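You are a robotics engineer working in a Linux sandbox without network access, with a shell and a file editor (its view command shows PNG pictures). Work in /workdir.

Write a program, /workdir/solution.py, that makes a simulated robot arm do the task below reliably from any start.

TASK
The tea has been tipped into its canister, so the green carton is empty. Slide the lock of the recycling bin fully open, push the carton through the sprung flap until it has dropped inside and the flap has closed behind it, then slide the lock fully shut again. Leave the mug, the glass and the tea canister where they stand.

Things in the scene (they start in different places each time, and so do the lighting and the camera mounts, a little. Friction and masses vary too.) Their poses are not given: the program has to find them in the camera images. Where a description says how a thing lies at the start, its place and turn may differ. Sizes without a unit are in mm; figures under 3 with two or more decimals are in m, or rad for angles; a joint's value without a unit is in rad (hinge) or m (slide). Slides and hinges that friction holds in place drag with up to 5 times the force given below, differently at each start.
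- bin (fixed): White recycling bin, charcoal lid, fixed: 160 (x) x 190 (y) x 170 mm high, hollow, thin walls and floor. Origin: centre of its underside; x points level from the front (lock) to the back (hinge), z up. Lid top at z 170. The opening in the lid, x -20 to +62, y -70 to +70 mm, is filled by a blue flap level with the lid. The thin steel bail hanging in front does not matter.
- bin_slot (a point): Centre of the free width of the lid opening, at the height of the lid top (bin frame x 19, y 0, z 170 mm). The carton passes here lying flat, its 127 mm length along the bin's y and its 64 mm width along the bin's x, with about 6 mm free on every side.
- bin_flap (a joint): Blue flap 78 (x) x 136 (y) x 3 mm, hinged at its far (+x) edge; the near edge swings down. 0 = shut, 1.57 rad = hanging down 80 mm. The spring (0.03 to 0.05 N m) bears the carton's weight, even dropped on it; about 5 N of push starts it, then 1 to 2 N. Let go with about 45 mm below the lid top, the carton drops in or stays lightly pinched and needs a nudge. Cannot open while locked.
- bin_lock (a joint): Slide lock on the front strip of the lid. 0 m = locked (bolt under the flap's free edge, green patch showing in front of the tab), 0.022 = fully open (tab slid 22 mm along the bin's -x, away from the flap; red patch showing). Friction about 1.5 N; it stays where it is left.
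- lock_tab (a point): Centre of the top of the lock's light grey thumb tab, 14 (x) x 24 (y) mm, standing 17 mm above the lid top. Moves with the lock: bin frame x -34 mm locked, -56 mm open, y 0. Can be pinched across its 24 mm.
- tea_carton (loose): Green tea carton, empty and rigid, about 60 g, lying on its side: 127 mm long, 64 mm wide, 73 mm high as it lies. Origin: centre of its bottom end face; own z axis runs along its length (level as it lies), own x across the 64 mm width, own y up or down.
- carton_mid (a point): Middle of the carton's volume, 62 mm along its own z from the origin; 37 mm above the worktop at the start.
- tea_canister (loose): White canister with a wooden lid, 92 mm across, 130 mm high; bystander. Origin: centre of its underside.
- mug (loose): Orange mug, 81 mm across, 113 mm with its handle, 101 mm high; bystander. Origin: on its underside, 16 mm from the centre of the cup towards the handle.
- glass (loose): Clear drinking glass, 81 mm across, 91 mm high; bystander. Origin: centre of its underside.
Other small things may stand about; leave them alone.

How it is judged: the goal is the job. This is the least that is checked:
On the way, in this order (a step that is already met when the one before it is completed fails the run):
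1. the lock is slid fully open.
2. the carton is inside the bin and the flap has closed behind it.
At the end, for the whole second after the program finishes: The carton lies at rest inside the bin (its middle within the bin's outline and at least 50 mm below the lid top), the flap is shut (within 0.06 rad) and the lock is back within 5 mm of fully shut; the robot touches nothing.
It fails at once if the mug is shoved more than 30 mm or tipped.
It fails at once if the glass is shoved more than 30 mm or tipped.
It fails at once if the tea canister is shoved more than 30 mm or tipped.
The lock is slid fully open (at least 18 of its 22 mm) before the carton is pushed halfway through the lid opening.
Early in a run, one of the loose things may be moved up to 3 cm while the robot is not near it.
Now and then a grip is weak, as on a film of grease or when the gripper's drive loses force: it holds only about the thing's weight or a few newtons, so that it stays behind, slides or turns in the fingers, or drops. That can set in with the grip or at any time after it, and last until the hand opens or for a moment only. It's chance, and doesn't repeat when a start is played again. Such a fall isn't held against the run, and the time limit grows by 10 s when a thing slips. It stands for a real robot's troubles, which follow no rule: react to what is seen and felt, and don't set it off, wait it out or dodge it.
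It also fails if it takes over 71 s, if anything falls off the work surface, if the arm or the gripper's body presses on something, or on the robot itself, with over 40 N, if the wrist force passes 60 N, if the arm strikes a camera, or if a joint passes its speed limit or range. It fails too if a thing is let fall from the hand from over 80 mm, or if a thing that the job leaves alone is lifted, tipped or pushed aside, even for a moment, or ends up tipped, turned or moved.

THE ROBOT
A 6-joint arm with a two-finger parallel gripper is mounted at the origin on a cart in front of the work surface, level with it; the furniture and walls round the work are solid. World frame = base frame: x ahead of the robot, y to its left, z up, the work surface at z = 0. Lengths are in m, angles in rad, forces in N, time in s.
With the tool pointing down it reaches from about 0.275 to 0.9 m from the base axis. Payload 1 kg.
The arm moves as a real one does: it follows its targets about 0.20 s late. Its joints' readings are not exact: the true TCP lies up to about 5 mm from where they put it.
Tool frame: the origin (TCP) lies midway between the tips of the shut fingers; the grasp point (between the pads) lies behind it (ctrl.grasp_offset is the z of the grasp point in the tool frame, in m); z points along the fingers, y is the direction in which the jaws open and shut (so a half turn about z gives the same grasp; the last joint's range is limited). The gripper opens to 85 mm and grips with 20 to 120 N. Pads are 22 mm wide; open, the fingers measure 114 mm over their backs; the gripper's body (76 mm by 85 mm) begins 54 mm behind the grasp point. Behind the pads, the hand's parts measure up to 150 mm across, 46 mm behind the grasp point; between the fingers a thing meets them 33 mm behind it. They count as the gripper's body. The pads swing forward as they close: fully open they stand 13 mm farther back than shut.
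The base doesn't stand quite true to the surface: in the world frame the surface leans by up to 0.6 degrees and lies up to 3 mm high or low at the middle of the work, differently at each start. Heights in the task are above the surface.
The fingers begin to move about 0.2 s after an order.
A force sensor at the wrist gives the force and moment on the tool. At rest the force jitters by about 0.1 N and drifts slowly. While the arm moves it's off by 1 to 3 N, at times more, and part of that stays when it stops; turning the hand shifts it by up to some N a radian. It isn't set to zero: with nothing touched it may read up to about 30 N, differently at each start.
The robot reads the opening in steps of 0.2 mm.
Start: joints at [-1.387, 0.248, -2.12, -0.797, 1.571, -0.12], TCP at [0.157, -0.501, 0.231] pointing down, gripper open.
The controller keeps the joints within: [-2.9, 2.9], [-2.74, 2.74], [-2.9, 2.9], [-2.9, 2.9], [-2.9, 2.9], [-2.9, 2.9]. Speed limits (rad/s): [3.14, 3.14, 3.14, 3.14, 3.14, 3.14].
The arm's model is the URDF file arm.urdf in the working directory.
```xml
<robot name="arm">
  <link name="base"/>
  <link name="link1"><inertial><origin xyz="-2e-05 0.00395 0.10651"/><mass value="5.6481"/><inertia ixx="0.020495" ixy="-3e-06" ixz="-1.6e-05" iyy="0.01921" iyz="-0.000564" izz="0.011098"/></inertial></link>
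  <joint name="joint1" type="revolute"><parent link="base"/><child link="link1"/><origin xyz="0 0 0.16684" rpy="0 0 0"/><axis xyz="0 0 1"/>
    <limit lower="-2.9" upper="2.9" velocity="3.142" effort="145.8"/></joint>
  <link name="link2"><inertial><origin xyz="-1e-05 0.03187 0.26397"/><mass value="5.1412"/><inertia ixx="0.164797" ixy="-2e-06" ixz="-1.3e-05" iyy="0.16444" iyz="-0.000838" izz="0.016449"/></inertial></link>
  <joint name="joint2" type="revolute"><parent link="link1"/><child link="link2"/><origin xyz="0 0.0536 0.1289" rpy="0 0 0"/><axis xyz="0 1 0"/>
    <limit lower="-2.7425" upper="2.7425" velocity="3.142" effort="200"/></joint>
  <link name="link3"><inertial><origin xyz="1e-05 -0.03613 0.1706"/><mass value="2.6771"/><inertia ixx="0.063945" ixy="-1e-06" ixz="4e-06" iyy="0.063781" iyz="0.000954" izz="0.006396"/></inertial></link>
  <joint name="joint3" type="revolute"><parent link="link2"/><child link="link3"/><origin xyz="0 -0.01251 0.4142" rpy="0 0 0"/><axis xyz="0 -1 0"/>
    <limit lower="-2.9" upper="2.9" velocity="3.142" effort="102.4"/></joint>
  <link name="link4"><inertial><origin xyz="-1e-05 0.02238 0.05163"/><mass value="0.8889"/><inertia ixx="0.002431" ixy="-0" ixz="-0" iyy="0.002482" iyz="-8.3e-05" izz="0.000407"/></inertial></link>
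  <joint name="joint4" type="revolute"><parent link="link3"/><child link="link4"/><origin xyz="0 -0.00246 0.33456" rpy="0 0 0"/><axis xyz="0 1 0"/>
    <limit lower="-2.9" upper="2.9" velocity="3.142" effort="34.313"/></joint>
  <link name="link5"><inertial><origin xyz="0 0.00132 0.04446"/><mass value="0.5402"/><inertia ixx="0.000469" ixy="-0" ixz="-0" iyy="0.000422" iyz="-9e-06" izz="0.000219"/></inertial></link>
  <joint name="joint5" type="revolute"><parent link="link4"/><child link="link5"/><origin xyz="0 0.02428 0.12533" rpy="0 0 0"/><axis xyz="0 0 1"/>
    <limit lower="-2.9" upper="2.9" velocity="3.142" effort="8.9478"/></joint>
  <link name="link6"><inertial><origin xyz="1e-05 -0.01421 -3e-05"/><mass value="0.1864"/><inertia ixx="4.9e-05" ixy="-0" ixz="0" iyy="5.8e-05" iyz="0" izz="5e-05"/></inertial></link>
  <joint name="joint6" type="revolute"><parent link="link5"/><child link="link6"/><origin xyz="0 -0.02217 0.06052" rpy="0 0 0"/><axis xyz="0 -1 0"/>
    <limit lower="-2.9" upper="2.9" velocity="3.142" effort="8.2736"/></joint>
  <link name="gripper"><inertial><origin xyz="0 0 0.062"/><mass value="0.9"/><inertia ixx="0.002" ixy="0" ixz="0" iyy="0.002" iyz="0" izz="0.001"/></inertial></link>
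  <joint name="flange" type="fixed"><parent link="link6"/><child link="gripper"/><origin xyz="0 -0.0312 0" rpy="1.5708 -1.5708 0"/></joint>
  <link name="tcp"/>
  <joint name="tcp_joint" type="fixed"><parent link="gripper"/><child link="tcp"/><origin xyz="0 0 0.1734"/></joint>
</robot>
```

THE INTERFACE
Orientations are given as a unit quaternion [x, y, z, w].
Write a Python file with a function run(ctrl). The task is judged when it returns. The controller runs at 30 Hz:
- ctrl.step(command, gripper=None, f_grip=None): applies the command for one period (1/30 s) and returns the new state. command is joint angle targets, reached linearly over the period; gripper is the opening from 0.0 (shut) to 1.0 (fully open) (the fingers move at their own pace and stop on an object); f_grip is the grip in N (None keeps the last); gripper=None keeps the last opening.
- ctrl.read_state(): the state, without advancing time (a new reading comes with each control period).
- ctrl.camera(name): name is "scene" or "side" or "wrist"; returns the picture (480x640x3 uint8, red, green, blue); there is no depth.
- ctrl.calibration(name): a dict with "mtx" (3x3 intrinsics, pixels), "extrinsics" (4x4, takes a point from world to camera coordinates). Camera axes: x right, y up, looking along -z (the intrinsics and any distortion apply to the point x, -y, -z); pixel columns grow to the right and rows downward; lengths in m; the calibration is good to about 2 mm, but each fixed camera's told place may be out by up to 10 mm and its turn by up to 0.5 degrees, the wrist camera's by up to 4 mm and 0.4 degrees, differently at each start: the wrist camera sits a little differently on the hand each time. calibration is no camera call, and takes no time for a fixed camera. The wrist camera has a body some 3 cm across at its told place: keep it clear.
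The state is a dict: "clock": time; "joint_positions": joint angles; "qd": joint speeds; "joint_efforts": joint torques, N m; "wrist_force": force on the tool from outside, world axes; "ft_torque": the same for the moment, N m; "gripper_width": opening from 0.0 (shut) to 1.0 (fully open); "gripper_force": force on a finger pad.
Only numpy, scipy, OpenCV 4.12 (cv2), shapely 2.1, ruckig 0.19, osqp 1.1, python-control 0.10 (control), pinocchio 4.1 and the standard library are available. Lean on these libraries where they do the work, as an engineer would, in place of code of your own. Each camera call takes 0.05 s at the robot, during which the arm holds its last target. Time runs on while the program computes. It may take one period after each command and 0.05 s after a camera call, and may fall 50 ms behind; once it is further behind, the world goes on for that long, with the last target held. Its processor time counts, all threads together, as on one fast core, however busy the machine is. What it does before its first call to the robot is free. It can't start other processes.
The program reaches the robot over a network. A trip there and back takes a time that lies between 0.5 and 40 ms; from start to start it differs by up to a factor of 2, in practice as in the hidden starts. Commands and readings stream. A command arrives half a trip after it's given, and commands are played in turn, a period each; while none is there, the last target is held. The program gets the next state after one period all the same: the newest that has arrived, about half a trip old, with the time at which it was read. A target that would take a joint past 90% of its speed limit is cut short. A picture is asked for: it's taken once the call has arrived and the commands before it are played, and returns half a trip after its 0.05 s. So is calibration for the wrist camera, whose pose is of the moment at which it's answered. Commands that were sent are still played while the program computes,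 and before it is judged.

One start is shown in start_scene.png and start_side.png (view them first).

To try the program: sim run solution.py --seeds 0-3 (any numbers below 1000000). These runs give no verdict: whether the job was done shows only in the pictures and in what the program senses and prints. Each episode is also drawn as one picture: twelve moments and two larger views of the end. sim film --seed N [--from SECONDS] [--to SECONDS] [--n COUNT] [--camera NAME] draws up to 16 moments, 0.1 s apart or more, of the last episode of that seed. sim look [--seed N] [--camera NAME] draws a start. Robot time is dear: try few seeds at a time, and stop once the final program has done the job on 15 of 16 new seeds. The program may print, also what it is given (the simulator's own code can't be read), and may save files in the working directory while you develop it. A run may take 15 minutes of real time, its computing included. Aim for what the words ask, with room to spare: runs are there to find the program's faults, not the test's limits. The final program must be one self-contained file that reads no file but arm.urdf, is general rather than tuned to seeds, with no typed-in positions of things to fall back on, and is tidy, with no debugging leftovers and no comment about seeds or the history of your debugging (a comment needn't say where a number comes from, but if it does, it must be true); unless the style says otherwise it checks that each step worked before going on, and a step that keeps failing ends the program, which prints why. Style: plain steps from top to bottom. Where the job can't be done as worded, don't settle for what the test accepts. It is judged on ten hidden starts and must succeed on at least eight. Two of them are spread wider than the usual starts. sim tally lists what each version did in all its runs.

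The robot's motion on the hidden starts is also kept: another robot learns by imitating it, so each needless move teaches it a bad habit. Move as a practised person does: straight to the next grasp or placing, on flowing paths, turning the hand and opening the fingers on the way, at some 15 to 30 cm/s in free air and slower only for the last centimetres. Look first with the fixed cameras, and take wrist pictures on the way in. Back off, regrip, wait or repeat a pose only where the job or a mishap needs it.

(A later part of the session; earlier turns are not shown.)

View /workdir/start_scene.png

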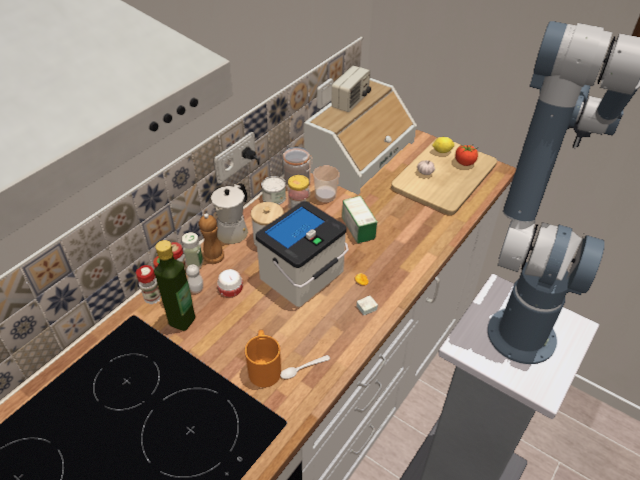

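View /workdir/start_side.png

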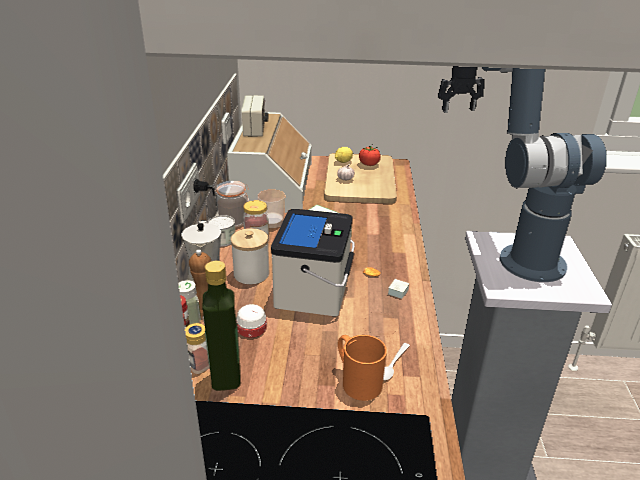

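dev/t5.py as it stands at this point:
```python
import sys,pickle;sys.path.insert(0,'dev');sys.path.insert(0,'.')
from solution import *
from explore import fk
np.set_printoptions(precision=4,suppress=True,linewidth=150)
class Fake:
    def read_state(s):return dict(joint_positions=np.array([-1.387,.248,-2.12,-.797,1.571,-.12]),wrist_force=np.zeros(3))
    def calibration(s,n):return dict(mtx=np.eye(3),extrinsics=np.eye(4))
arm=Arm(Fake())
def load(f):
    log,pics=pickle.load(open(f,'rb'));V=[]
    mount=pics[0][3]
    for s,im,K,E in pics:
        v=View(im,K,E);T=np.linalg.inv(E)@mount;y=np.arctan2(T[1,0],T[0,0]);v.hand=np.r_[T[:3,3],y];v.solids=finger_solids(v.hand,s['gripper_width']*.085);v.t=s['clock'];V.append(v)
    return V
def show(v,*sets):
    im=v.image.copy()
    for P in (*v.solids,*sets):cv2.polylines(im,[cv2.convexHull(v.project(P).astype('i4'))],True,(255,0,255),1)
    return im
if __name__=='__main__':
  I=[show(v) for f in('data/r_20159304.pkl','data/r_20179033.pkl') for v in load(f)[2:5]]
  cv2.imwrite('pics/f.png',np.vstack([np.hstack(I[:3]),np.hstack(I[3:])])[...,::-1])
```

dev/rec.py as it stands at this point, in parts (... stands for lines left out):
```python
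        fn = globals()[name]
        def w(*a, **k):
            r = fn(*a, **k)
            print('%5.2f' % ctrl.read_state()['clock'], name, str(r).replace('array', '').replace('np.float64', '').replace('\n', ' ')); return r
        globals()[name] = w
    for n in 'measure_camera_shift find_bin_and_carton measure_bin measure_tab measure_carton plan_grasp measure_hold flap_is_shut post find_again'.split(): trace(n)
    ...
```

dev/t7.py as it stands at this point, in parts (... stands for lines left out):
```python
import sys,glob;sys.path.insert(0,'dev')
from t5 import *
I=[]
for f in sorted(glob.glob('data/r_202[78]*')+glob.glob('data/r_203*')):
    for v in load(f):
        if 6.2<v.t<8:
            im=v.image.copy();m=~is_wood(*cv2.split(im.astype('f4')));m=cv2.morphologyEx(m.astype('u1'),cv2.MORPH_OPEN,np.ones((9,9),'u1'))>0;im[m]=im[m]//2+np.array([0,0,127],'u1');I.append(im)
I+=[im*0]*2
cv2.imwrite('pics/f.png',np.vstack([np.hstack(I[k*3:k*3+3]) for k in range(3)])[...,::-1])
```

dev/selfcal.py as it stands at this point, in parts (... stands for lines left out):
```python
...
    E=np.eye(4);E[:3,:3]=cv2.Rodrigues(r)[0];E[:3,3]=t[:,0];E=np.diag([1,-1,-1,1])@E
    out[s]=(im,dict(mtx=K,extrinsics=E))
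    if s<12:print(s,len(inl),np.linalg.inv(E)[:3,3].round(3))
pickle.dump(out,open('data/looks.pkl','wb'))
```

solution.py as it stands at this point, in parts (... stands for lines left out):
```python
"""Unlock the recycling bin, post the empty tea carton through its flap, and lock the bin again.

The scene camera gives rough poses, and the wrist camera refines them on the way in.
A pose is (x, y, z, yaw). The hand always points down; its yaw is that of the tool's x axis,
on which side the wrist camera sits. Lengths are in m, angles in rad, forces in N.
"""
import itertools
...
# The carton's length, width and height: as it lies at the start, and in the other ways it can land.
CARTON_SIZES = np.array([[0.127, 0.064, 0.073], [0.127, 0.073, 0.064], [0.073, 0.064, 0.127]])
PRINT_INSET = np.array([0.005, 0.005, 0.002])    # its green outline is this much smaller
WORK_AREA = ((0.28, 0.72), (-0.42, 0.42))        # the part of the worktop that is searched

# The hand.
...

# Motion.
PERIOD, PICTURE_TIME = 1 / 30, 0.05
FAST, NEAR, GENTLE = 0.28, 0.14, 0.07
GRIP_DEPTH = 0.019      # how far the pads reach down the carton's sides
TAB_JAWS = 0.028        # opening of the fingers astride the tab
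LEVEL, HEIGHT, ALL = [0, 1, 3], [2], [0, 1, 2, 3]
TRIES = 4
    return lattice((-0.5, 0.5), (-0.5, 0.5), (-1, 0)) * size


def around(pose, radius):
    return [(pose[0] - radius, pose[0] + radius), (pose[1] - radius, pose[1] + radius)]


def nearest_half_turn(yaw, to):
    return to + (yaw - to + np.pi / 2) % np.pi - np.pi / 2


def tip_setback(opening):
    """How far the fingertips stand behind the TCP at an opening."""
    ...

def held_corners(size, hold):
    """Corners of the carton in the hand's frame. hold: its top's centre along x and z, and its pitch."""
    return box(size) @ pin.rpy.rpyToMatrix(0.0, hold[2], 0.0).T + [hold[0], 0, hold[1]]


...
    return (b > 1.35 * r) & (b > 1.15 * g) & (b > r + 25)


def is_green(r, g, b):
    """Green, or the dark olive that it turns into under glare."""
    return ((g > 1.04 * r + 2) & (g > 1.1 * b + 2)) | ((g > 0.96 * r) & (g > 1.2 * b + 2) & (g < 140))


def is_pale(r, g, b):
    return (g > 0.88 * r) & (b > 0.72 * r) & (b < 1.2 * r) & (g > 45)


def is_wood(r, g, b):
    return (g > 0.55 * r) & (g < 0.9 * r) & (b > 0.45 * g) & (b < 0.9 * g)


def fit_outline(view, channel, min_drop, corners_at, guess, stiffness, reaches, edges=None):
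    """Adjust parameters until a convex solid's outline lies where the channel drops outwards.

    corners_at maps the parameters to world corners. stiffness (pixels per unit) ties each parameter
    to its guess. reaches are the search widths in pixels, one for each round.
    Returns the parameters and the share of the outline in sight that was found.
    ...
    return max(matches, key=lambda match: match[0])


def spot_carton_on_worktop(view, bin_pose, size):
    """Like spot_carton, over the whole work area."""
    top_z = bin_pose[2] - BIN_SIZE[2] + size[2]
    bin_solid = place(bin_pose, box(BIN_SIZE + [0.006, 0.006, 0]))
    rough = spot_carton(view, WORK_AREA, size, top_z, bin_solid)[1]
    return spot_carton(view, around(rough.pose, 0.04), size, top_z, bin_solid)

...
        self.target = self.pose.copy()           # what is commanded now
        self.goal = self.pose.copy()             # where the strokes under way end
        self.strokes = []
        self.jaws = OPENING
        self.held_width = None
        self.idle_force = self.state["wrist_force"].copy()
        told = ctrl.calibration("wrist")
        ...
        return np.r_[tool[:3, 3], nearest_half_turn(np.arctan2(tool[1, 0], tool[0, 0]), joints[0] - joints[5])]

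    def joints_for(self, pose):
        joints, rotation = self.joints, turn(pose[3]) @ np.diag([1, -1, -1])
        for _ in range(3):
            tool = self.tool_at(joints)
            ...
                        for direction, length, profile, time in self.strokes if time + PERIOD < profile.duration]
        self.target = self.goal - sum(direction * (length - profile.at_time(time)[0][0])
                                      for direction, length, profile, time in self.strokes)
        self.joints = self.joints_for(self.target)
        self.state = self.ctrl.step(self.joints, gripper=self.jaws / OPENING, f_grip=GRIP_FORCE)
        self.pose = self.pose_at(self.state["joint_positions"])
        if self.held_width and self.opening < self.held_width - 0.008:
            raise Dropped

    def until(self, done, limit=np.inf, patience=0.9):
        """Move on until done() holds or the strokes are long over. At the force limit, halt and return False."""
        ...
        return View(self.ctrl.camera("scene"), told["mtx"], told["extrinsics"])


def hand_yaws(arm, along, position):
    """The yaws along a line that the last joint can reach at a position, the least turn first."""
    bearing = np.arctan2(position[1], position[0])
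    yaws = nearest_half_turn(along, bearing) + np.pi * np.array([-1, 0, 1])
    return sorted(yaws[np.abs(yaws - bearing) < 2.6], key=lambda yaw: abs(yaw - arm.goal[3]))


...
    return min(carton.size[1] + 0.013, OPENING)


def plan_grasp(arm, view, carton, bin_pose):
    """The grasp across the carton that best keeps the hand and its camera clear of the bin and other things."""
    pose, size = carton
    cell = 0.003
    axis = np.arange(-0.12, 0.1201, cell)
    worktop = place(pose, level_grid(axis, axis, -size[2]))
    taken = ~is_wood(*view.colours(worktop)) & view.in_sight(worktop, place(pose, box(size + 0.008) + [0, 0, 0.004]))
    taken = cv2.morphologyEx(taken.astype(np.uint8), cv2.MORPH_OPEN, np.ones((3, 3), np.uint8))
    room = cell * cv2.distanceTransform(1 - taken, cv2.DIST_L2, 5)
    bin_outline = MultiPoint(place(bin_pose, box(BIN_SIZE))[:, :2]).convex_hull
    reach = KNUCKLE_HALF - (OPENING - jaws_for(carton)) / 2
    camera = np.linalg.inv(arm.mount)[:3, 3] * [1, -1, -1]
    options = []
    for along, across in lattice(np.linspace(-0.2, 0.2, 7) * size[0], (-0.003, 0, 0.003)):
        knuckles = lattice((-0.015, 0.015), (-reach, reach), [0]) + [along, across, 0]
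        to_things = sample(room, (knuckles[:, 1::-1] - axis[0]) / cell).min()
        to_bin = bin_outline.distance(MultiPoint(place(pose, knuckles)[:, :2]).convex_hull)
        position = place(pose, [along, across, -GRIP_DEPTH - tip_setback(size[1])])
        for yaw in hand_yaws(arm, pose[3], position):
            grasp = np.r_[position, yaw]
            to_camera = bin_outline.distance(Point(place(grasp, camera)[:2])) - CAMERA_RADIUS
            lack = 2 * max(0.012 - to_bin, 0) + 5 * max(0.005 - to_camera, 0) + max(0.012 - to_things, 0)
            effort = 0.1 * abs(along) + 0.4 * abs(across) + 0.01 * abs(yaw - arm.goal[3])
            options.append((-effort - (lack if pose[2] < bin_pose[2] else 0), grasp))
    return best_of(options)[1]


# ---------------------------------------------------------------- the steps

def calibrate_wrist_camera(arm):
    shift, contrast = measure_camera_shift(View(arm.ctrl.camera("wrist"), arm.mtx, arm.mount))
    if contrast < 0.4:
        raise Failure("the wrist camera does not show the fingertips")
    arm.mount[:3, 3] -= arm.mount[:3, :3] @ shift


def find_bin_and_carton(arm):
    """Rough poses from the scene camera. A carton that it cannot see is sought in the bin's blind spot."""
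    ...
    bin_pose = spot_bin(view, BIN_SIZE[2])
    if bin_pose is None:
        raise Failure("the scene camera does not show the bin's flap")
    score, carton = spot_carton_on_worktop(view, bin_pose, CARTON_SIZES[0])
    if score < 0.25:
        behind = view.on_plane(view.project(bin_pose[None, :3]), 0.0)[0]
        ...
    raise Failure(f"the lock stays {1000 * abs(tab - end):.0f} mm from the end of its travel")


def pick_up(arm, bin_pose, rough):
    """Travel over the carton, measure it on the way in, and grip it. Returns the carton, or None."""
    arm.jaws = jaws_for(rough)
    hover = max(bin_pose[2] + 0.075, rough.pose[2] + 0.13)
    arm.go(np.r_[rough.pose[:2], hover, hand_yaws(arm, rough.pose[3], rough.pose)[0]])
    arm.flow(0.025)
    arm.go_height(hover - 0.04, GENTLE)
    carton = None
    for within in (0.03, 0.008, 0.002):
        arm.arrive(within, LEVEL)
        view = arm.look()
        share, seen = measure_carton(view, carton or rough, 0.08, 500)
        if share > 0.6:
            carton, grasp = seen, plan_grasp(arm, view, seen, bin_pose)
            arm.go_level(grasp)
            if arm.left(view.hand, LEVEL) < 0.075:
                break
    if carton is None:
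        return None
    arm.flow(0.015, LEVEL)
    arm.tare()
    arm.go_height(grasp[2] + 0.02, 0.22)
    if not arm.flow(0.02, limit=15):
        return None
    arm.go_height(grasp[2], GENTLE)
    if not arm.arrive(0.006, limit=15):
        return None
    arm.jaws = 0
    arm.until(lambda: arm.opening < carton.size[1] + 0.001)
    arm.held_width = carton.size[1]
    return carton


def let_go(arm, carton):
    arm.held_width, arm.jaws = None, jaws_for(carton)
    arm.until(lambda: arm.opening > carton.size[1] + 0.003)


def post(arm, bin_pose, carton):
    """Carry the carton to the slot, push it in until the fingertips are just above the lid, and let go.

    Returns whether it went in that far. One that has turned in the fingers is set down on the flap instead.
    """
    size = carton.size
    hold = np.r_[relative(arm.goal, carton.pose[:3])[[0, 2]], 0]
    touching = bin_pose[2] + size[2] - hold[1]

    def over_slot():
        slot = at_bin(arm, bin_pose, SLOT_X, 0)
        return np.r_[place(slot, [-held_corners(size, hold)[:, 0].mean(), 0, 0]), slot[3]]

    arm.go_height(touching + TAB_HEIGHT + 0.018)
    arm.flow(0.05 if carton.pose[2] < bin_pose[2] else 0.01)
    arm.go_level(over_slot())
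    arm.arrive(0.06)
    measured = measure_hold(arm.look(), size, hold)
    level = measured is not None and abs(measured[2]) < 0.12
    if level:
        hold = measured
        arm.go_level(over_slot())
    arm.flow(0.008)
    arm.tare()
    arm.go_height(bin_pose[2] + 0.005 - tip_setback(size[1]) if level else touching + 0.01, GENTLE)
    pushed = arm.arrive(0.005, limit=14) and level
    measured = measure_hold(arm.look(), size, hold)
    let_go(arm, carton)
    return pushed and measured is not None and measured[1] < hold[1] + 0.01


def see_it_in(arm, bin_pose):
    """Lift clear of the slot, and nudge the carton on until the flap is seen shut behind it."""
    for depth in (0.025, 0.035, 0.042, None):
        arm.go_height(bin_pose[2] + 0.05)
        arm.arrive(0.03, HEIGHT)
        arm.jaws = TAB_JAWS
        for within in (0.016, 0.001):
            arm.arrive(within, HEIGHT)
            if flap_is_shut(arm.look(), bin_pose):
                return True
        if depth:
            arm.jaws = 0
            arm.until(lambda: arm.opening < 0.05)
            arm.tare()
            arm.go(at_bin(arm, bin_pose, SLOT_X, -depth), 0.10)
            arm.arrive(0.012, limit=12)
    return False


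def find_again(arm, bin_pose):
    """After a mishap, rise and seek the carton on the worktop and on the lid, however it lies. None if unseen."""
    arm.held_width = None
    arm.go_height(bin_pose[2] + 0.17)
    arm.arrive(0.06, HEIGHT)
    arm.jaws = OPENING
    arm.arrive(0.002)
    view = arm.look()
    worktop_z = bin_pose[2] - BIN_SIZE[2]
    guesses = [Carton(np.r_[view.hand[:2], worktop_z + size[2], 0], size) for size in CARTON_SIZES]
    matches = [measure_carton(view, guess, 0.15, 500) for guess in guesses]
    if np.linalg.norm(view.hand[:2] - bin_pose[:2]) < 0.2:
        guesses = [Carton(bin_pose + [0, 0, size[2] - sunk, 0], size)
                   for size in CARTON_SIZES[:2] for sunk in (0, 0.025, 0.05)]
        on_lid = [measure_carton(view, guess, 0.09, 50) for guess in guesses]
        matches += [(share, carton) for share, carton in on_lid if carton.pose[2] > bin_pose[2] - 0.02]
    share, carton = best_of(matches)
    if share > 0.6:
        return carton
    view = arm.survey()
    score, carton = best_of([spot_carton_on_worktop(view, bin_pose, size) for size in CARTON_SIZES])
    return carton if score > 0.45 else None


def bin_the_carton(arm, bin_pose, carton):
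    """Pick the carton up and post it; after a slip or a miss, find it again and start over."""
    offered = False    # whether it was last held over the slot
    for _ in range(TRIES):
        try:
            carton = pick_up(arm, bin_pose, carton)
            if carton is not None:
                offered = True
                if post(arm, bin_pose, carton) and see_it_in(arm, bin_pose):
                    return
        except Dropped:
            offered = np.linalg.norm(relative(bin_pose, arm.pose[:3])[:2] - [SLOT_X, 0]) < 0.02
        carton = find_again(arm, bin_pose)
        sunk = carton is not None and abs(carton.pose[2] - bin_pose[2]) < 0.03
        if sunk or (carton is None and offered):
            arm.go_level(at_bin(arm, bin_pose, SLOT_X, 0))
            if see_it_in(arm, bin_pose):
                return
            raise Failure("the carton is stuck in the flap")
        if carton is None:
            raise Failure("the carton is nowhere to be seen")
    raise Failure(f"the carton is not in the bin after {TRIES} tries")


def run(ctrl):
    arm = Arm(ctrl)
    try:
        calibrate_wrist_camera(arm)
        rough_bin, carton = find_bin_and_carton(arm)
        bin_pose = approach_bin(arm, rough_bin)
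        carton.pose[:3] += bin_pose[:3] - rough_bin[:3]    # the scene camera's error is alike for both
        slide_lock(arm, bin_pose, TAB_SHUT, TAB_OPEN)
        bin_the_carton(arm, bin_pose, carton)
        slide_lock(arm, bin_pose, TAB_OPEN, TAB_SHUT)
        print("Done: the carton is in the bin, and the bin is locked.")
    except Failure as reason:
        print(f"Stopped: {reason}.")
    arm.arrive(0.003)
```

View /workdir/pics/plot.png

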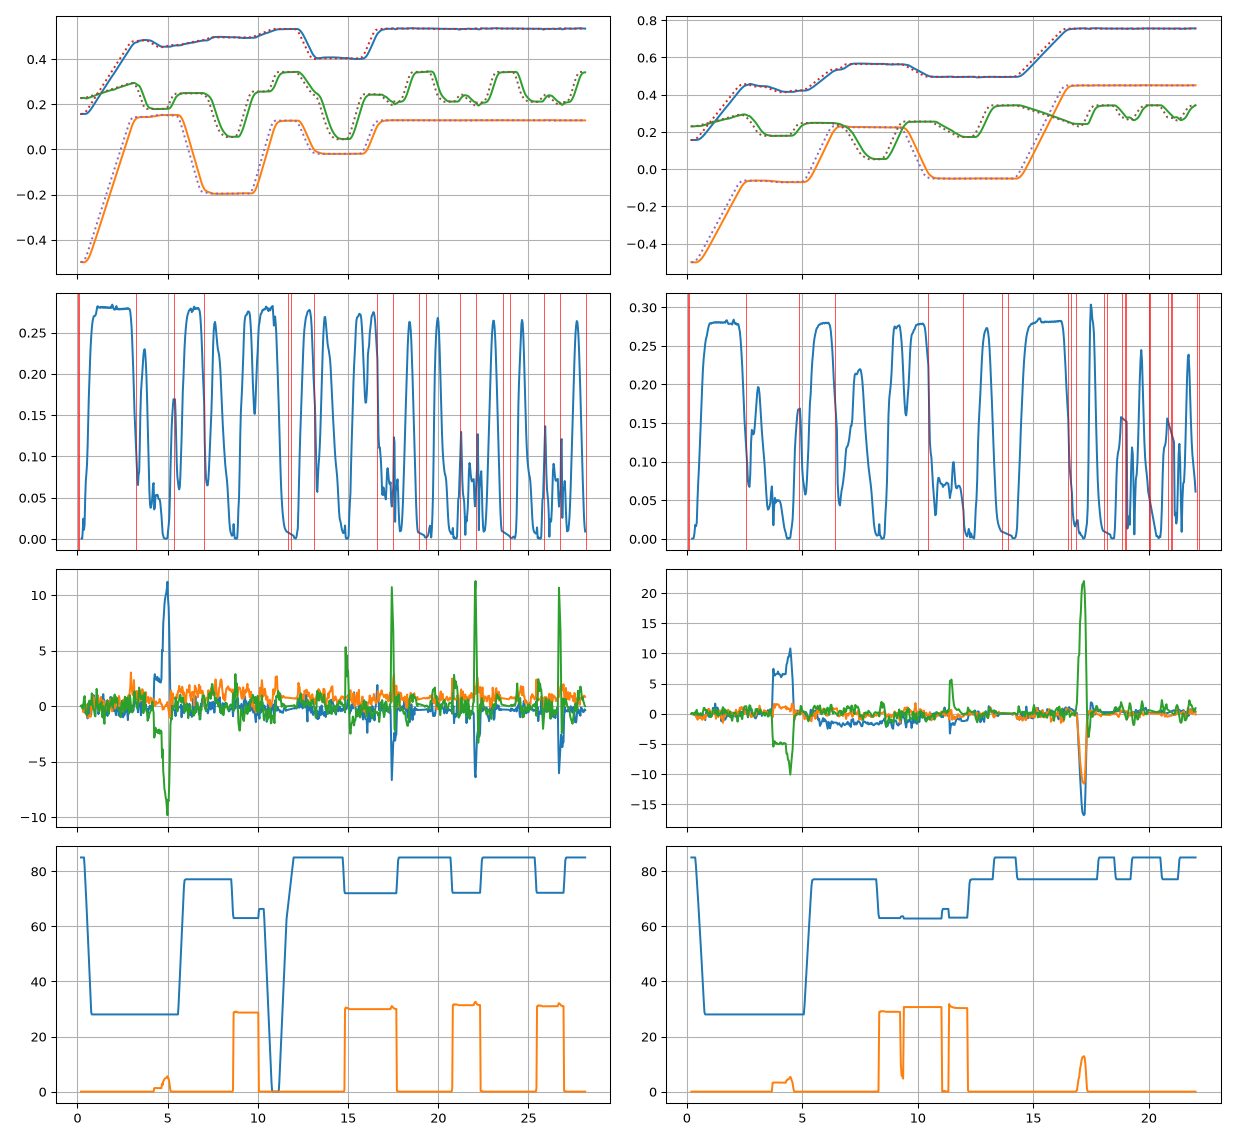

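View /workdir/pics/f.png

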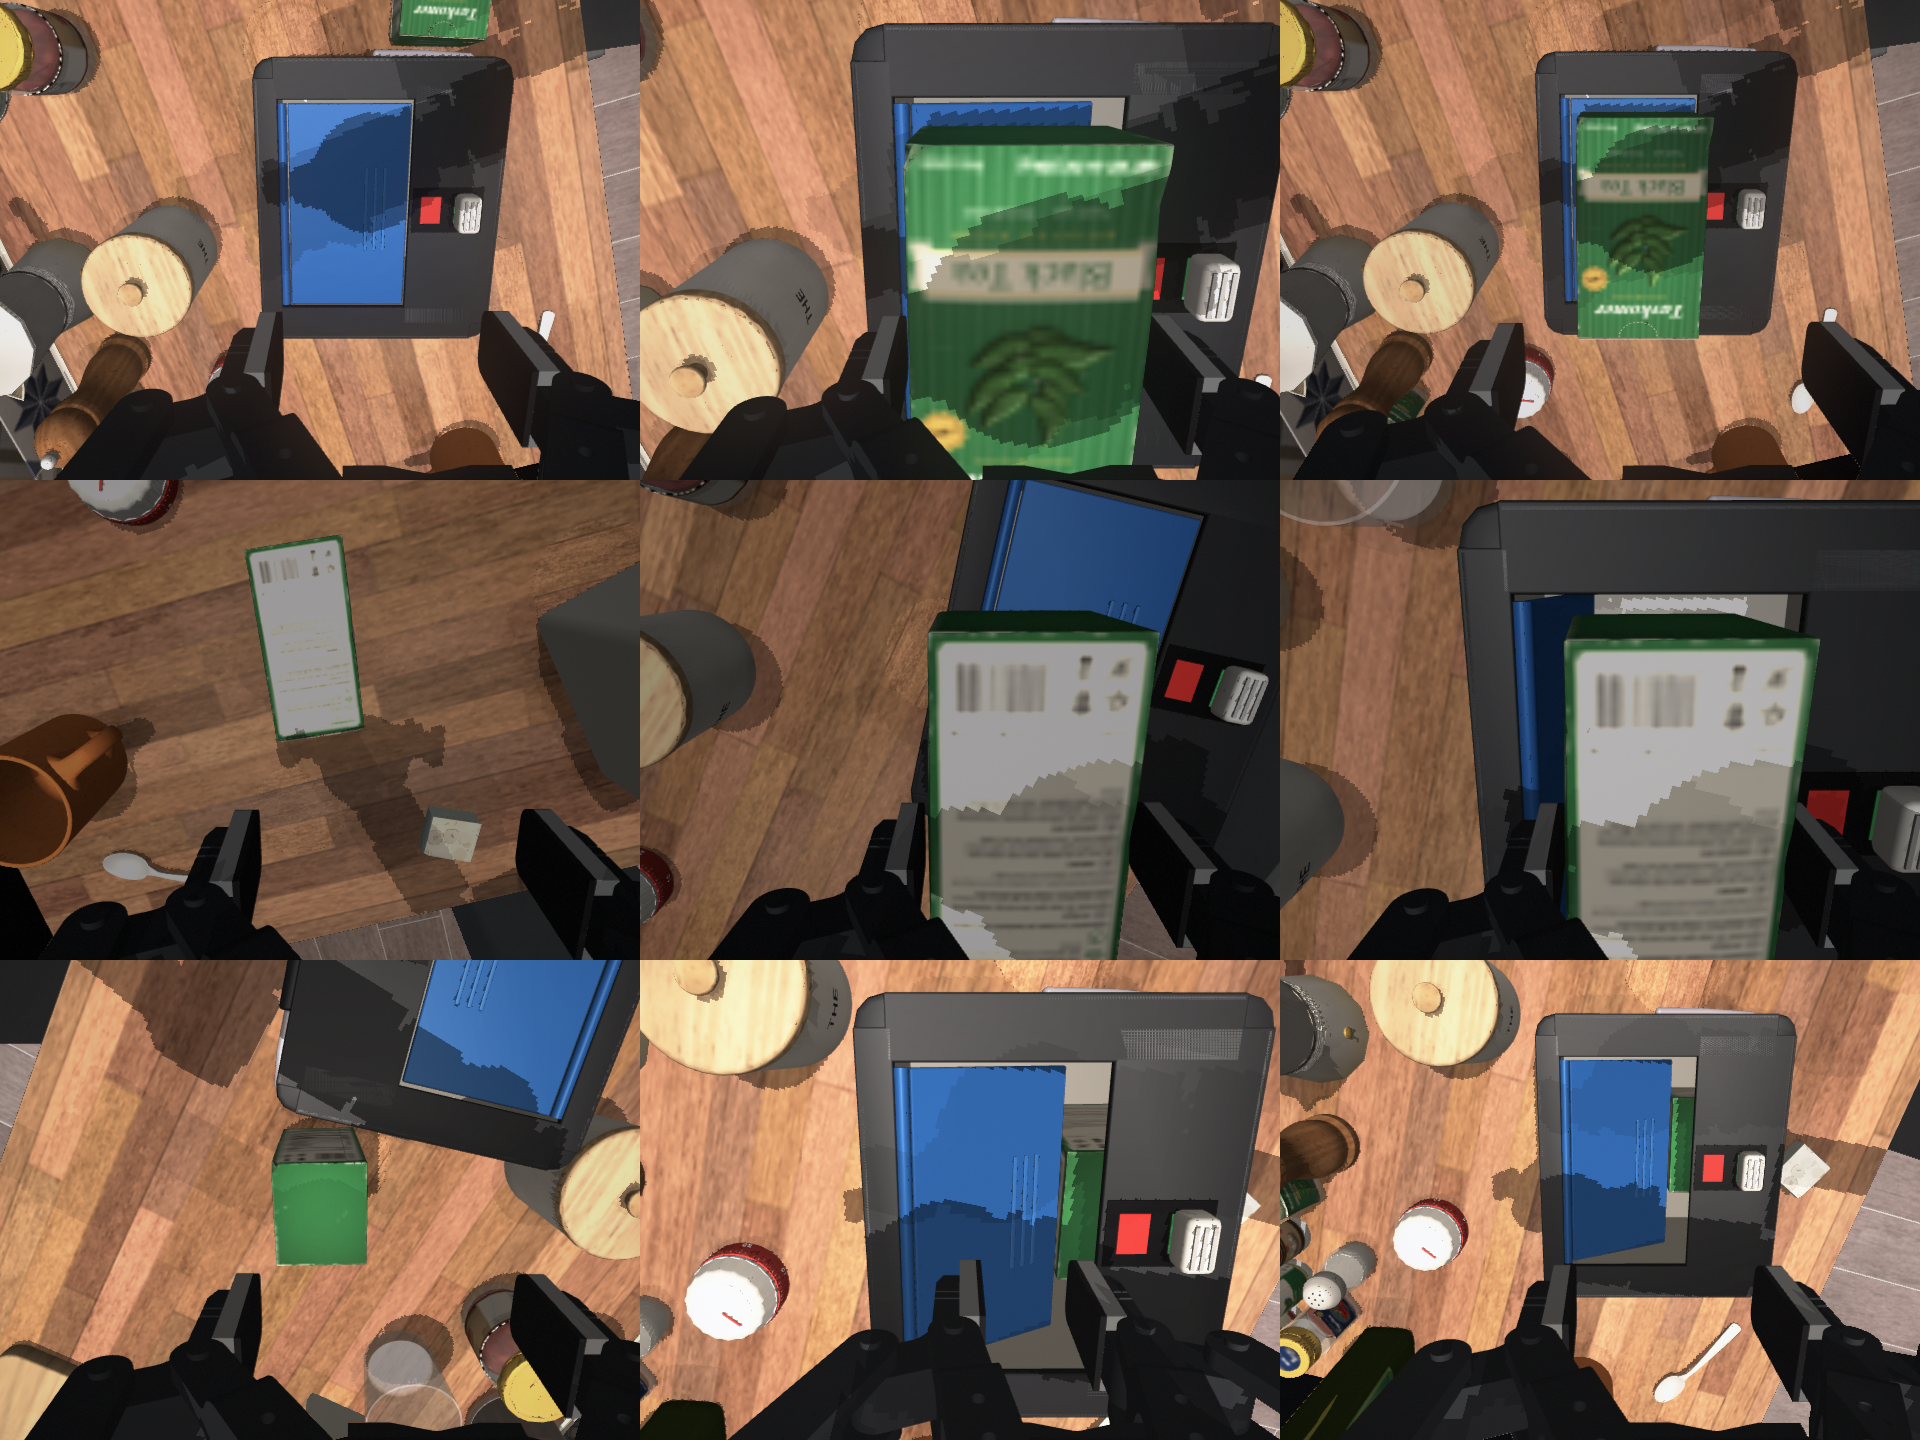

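```bash
cd /workdir; python3 - <<'E'
s=open('solution.py').read()
def rep(a,b):
    global s
    assert s.count(a)==1,a
    s=s.replace(a,b)
def between(a,b,new):
    global s
    i=s.index(a);j=s.index(b,i);s=s[:i]+new+s[j:]
rep('''A pose is (x, y, z, yaw). The hand always points down; its yaw is that of the tool's x axis,
on which side the wrist camera sits.''','''A pose is (x, y, z, yaw). The hand points down; its yaw is that of the tool's x axis,
on which side the wrist camera sits.''')
rep("(-0.42, 0.42))        #","(-0.42, 0.40))        #")
rep("GRIP_DEPTH = 0.019 ","GRIP_DEPTH = 0.022 ")
rep("FAST, NEAR, GENTLE = 0.28, 0.14, 0.07\n","FAST, NEAR, GENTLE = 0.28, 0.14, 0.07\nTILT_RATE = 1.2\n")
rep("TRIES = 4\n","TRIES = 5\n")
rep('''def around(pose, radius):
    return [(pose[0] - radius, pose[0] + radius), (pose[1] - radius, pose[1] + radius)]
''','''def around(pose, radius):
    """The ranges of x and y round a pose, as far as they lie in the work area."""
    return [np.clip([centre - radius, centre + radius], *limits) for centre, limits in zip(pose, WORK_AREA)]


def pitch(angle):
    return pin.rpy.rpyToMatrix(0.0, angle, 0.0)
''')
rep("pin.rpy.rpyToMatrix(0.0, hold[2], 0.0).T","pitch(hold[2]).T")
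between('def is_green','def is_pale','''def is_green(r, g, b):
    """The carton's green, or the dark olive that it turns into under glare; not bottle green."""
    green = (g > 1.04 * r + 2) & (g > 1.1 * b + 2)
    olive = (g > 0.96 * r) & (g > 1.2 * b + 2) & (g < 140)
    return (green | olive) & (b > 0.33 * g)


''')
between('def is_wood','def fit_outline','''def is_wood(r, g, b):
    """Which samples of a patch of worktop have about the tint of its wood, whatever the light."""
    tint = np.log(np.stack([g + 1, b + 1], axis=-1) / np.stack([r + 1, g + 1], axis=-1))
    warm = (tint[..., 0] < -0.12) & (tint[..., 1] < -0.1)
    return np.all(np.abs(tint - np.median(tint[warm], axis=0)) < [0.13, 0.2], axis=-1) if warm.any() else warm


''')
rep("def spot_carton_on_worktop(view, bin_pose, size):\n    \"\"\"Like spot_carton, over the whole work area.\"\"\"","def spot_carton_on_worktop(view, area, size, bin_pose):\n    \"\"\"Like spot_carton, for a wide area of the worktop that the bin may partly hide.\"\"\"")
rep("spot_carton(view, WORK_AREA, size, top_z, bin_solid)[1]","spot_carton(view, area, size, top_z, bin_solid)[1]")
rep("spot_carton_on_worktop(view, bin_pose, CARTON_SIZES[0])","spot_carton_on_worktop(view, WORK_AREA, CARTON_SIZES[0], bin_pose)")
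rep("        self.jaws = OPENING\n        self.held_width","        self.tilt = self.tilt_goal = 0.0         # about the jaws' axis\n        self.jaws = OPENING\n        self.held_width")
rep("turn(pose[3]) @ np.diag([1, -1, -1])","turn(pose[3]) @ pitch(self.tilt) @ np.diag([1, -1, -1])")
rep("        self.joints = self.joints_for(self.target)\n","        self.tilt += np.clip(self.tilt_goal - self.tilt, -TILT_RATE * PERIOD, TILT_RATE * PERIOD)\n        self.joints = self.joints_for(self.target)\n")
rep('''self.held_width - 0.008:
            raise Dropped''','''self.held_width - 0.008:
            self.held_width, self.goal, self.strokes = None, self.target.copy(), []
            raise Dropped''')
rep('''def hand_yaws(arm, along, position):
    """The yaws along a line that the last joint can reach at a position, the least turn first."""''','''def hand_yaws(arm, along, position, limit=2.75):
    """The yaws along a line that keep the last joint within a limit at a position, the least turn first."""''')
rep("bearing) < 2.6]","bearing) < limit]")
between('def plan_grasp','# ---------------------------------------------------------------- the steps','''def plan_grasp(arm, view, carton, bin_pose):
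    """The grasp across the carton that best keeps the hand and its camera clear of the bin and other things.

    Returns the hand's pose and how far its knuckles then are from the bin.
    """
    pose, size = carton
    yaws = hand_yaws(arm, pose[3], pose)
    depth = GRIP_DEPTH + tip_setback(size[1])
    if pose[2] > bin_pose[2]:
        return np.r_[place(pose, [0, 0, -depth]), yaws[0]], np.inf
    cell = 0.003
    axis = np.arange(-0.12, 0.1201, cell)
    worktop = place(pose, level_grid(axis, axis, -size[2]))
    taken = ~is_wood(*view.colours(worktop)) & view.in_sight(worktop, place(pose, box(size + 0.008) + [0, 0, 0.004]))
    taken = cv2.morphologyEx(taken.astype(np.uint8), cv2.MORPH_OPEN, np.ones((3, 3), np.uint8))
    room = cell * cv2.distanceTransform(1 - taken, cv2.DIST_L2, 5)
    bin_outline = MultiPoint(place(bin_pose, box(BIN_SIZE))[:, :2]).convex_hull
    reach = KNUCKLE_HALF - (OPENING - jaws_for(carton)) / 2
    camera = np.linalg.inv(arm.mount)[:3, 3] * [1, -1, -1]
    options = []
    for along, across in lattice(np.linspace(-0.2, 0.2, 7) * size[0], (-0.003, 0, 0.003)):
        knuckles = lattice((-0.015, 0.015), (-reach, reach), [0]) + [along, across, 0]
        to_things = sample(room, (knuckles[:, 1::-1] - axis[0]) / cell).min()
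        footprint = MultiPoint(place(pose, knuckles)[:, :2]).convex_hull
        to_bin = bin_outline.distance(footprint) - bin_outline.intersection(footprint).area / 0.03
        for yaw in yaws:
            grasp = np.r_[place(pose, [along, across, -depth]), yaw]
            lens = place(grasp, camera)
            to_camera = max(bin_outline.distance(Point(lens[:2])), lens[2] - bin_pose[2] - TAB_HEIGHT) - CAMERA_RADIUS
            lack = 2 * max(0.012 - to_bin, 0) + 5 * max(0.005 - to_camera, 0) + max(0.012 - to_things, 0)
            effort = 0.1 * abs(along) + 0.4 * abs(across) + 0.01 * abs(yaw - arm.goal[3])
            options.append((-lack - effort, grasp, to_bin))
    return best_of(options)[1:]


''')
between('def pick_up','def run(ctrl)','''def pick_up(arm, bin_pose, rough):
    """Travel over the carton, measure it on the way in, and grip it. Returns the carton, or None."""
    arm.jaws = jaws_for(rough)
    hover = max(bin_pose[2] + 0.075, rough.pose[2] + 0.13)
    arm.go(np.r_[rough.pose[:2], hover, hand_yaws(arm, rough.pose[3], rough.pose, 2.3)[0]])
    arm.flow(0.025)
    arm.go_height(hover - 0.04, GENTLE)
    carton = None
    for within in (0.03, 0.012, 0.002):
        arm.arrive(within, LEVEL)
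        view = arm.look()
        share, seen = measure_carton(view, carton or rough, 0.08, 500)
        if share > 0.6:
            carton = seen
            grasp, room = plan_grasp(arm, view, carton, bin_pose)
            arm.go_level(grasp)
            if arm.left(view.hand, LEVEL) < 0.075:    # seen from nearly overhead
                break
    if carton is None:
        return None
    arm.flow(0.015, LEVEL)
    arm.tare()
    arm.go_height(grasp[2] + 0.02, 0.22 if room > 0.003 else GENTLE)
    if not arm.flow(0.02, limit=15):
        return None
    arm.go_height(grasp[2], GENTLE)
    if not arm.arrive(0.006, limit=15):
        return None
    arm.jaws = 0
    arm.until(lambda: arm.opening < carton.size[1] + 0.001)
    if arm.opening > carton.size[1] + 0.004:
        let_go(arm, carton)
        return None
    arm.held_width = carton.size[1]
    return carton


def let_go(arm, carton):
    held = arm.opening
    arm.held_width, arm.jaws = None, jaws_for(carton)
    arm.until(lambda: arm.opening > held + 0.004)


def lift(arm, bin_pose, carton):
    """Raise the gripped carton until it clears the bin's tab. Returns how it should sit in the fingers."""
    hold = np.r_[relative(arm.goal, carton.pose[:3])[[0, 2]], 0]
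    arm.go_height(bin_pose[2] + TAB_HEIGHT + 0.02 + carton.size[2] - hold[1])
    arm.flow(0.05 if carton.pose[2] < bin_pose[2] else 0.01)
    return hold


def post(arm, bin_pose, carton):
    """Carry the carton to the slot, push it in until the fingertips are just above the lid, and let go.

    Returns whether it went in that far. One that has turned in the fingers is set down on the flap instead.
    """
    size = carton.size
    hold = lift(arm, bin_pose, carton)
    slot = at_bin(arm, bin_pose, min(SLOT_X, FLAP_NEAR + size[1] / 2 + 0.0005) if size[1] > 0.07 else SLOT_X, 0)

    def go_over_slot():
        arm.go_level(np.r_[place(slot, [-held_corners(size, hold)[:, 0].mean(), 0, 0]), slot[3]])

    go_over_slot()
    arm.arrive(0.06)
    measured = measure_hold(arm.look(), size, hold)
    level = measured is not None and abs(measured[2]) < 0.12
    if level:
        hold = measured
        go_over_slot()
    arm.flow(0.008)
    arm.tare()
    arm.go_height(bin_pose[2] + (0.004 - tip_setback(size[1]) if level else 0.01 + size[2] - hold[1]), GENTLE)
    pushed = arm.arrive(0.005, limit=24 if level else 10) and level
    measured = measure_hold(arm.look(), size, hold)
    let_go(arm, carton)
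    return pushed and measured is not None and measured[1] < GRIP_DEPTH + tip_setback(size[1]) + 0.006


def lay_down(arm, bin_pose, carton):
    """Tip a carton that stands on end onto the flap. Posted on end, it would keep the flap from closing."""
    hold = lift(arm, bin_pose, carton)
    slot = at_bin(arm, bin_pose, SLOT_X, 0)
    side = -np.sign(np.sin(slot[3]) * slot[1]) or 1.0    # the hand leans towards the middle of the worktop
    corners = held_corners(carton.size, hold) @ pitch(side * 0.9).T
    foot = corners[corners[:, 2].argmin()]
    above = np.r_[place(slot, [-side * carton.size[2] / 2 - foot[0], 0, 0.004 - foot[2]]), slot[3]]
    arm.go_level(above)
    arm.flow(0.03)
    arm.tilt_goal = side * 0.9
    arm.until(lambda: abs(arm.tilt - arm.tilt_goal) < 0.01, patience=1.5)
    arm.tare()
    arm.go(above, GENTLE)
    arm.arrive(0.003, limit=12)
    let_go(arm, carton)


def see_it_in(arm, bin_pose):
    """Lift clear of the slot, and nudge the carton on until the flap is seen shut behind it."""
    for depth in (0.025, 0.035, 0.042, None):
        arm.go_height(bin_pose[2] + 0.055)
        arm.arrive(0.033, HEIGHT)
        arm.jaws = TAB_JAWS
        for within in (0.016, 0.001):
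            arm.arrive(within, HEIGHT)
            if flap_is_shut(arm.look(), bin_pose):
                return True
        if depth:
            arm.jaws = 0
            arm.until(lambda: arm.opening < 0.05)
            arm.tare()
            arm.go(at_bin(arm, bin_pose, SLOT_X, -depth), 0.10)
            arm.arrive(0.012, limit=12)
    return False


def find_again(arm, bin_pose):
    """After a mishap, rise and seek the carton nearby on the worktop and the lid, however it lies. None if unseen."""
    arm.go_height(bin_pose[2] + 0.17)
    arm.arrive(0.06, HEIGHT)
    arm.jaws, arm.tilt_goal = OPENING, 0.0
    arm.until(lambda: arm.left(arm.pose) < 0.004 and abs(arm.tilt) < 0.01, patience=1.5)
    view = arm.look()
    worktop_z = bin_pose[2] - BIN_SIZE[2]
    guesses = [Carton(np.r_[view.hand[:2], worktop_z + size[2], 0], size) for size in CARTON_SIZES]
    matches = [measure_carton(view, guess, 0.15, 500) for guess in guesses]
    if np.linalg.norm(view.hand[:2] - bin_pose[:2]) < 0.2:
        guesses = [Carton(bin_pose + [0, 0, size[2] - sunk, 0], size)
                   for size in CARTON_SIZES[:2] for sunk in (0, 0.025, 0.05)]
        on_lid = [measure_carton(view, guess, 0.09, 50) for guess in guesses]
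        matches += [(share, carton) for share, carton in on_lid if carton.pose[2] > bin_pose[2] - 0.02]
    share, carton = best_of(matches)
    if share > 0.7:
        return carton
    area, view = around(view.hand, 0.3), arm.survey()
    score, carton = best_of([spot_carton_on_worktop(view, area, size, bin_pose) for size in CARTON_SIZES])
    return carton if score > 0.45 else None


def bin_the_carton(arm, bin_pose, carton):
    """Pick the carton up and post it; after a slip or a miss, find it again and start over."""
    for _ in range(TRIES):
        try:
            carton = pick_up(arm, bin_pose, carton)
            if carton is not None and carton.size[2] > carton.size[0]:
                lay_down(arm, bin_pose, carton)
            elif carton is not None and post(arm, bin_pose, carton):
                if see_it_in(arm, bin_pose):
                    return
        except Dropped:
            if arm.pose[2] < min(carton.pose[2] + 0.05, bin_pose[2]):    # it stayed where it lay
                continue
        over_slot = np.all(np.abs(relative(bin_pose, arm.pose[:3])[:2] - [SLOT_X, 0]) < [0.01, 0.035])
        carton = find_again(arm, bin_pose)
        if over_slot and (carton is None or abs(carton.pose[2] - bin_pose[2]) < 0.03):
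            if see_it_in(arm, bin_pose):
                return
            raise Failure("the carton is stuck in the flap")
        if carton is None:
            raise Failure("the carton is nowhere to be seen")
    raise Failure(f"the carton is not in the bin after {TRIES} tries")


''')
rep("    slot = at_bin(arm, bin_pose, min(SLOT_X, FLAP_NEAR + size[1] / 2 + 0.0005) if size[1] > 0.07 else SLOT_X, 0)\n",
"    spare_width = size[1] - CARTON_SIZES[0, 1]    # on its broad face it needs to keep off the hinge\n    slot = at_bin(arm, bin_pose, SLOT_X - 0.07 * spare_width, 0)\n") if 0 else None
rep("    slot = at_bin(arm, bin_pose, min(SLOT_X, FLAP_NEAR + size[1] / 2 + 0.0005) if size[1] > 0.07 else SLOT_X, 0)\n","    slot = at_bin(arm, bin_pose, SLOT_X, 0)\n")
open('solution.py','w').write(s)
s=open('dev/rec.py').read()
s=s.replace("            print('%5.2f' % ctrl.read_state()['clock'], name,","            if name != 'measure_carton' or r[0] > .5: print('%5.2f' % ctrl.read_state()['clock'], name,")
open('dev/rec.py','w').write(s)
E
cat > dev/t7.py <<'E'
import sys,glob;sys.path.insert(0,'dev')
from t5 import *
I=[]
for f in sorted(glob.glob('data/r_202[78]*')+glob.glob('data/r_20[3-9]*')):
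    for v in load(f):
        if 6.0<v.t<8:
            sh,c=measure_carton(v,Carton(np.r_[v.hand[:2],.073,0],CARTON_SIZES[0]),.08,500);ax=np.arange(-.12,.1201,.003);W=place(c.pose,level_grid(ax,ax,-.073));col=v.colours(W)
            m=~is_wood(*col)&v.in_sight(W,place(c.pose,box(c.size+.008)+[0,0,.004]));m=cv2.morphologyEx(m.astype('u1'),cv2.MORPH_OPEN,np.ones((3,3),'u1'))>0
            im=np.moveaxis(col,0,-1).astype('u1').copy();im[m]=im[m]//2+np.array([0,0,127],'u1');I.append(cv2.resize(im,(324,324),interpolation=0))
I+=[I[0]*0]*(-len(I)%5)
cv2.imwrite('pics/f.png',np.vstack([np.hstack(I[k:k+5]) for k in range(0,len(I),5)])[...,::-1])
L=pickle.load(open('data/looks.pkl','rb'));out=[]
for s,(im,cal) in L.items():
    v=View(im,**cal);b=spot_bin(v,.17);sc,c=spot_carton_on_worktop(v,WORK_AREA,CARTON_SIZES[0],b)
    v.solids=[place(c.pose,box(c.size+.04)+[0,0,.02])]
    f=best_of([spot_carton_on_worktop(v,WORK_AREA,z,b) for z in CARTON_SIZES]);out.append((sc,f[0],*f[1].pose[:2]))
out=np.array(out);print('true',np.sort(out[:,0])[:8]);print('false',out[np.argsort(-out[:,1])[:8]])
E
python3 dev/t7.py
```

View /workdir/pics/f.png

```text
true [0.4569 0.5783 0.5867 0.7171 0.7466 0.8957 0.9057 0.9607]
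false [[1.3068 0.0422 0.715  0.395 ]
 [0.9607 0.0405 0.715  0.395 ]
 [1.0494 0.0107 0.715  0.375 ]
 [1.0846 0.     0.71   0.395 ]
 [0.9676 0.     0.715  0.375 ]
 [1.1845 0.     0.69   0.395 ]
 [1.1655 0.     0.67   0.395 ]
 [1.1097 0.     0.705  0.38  ]]
```

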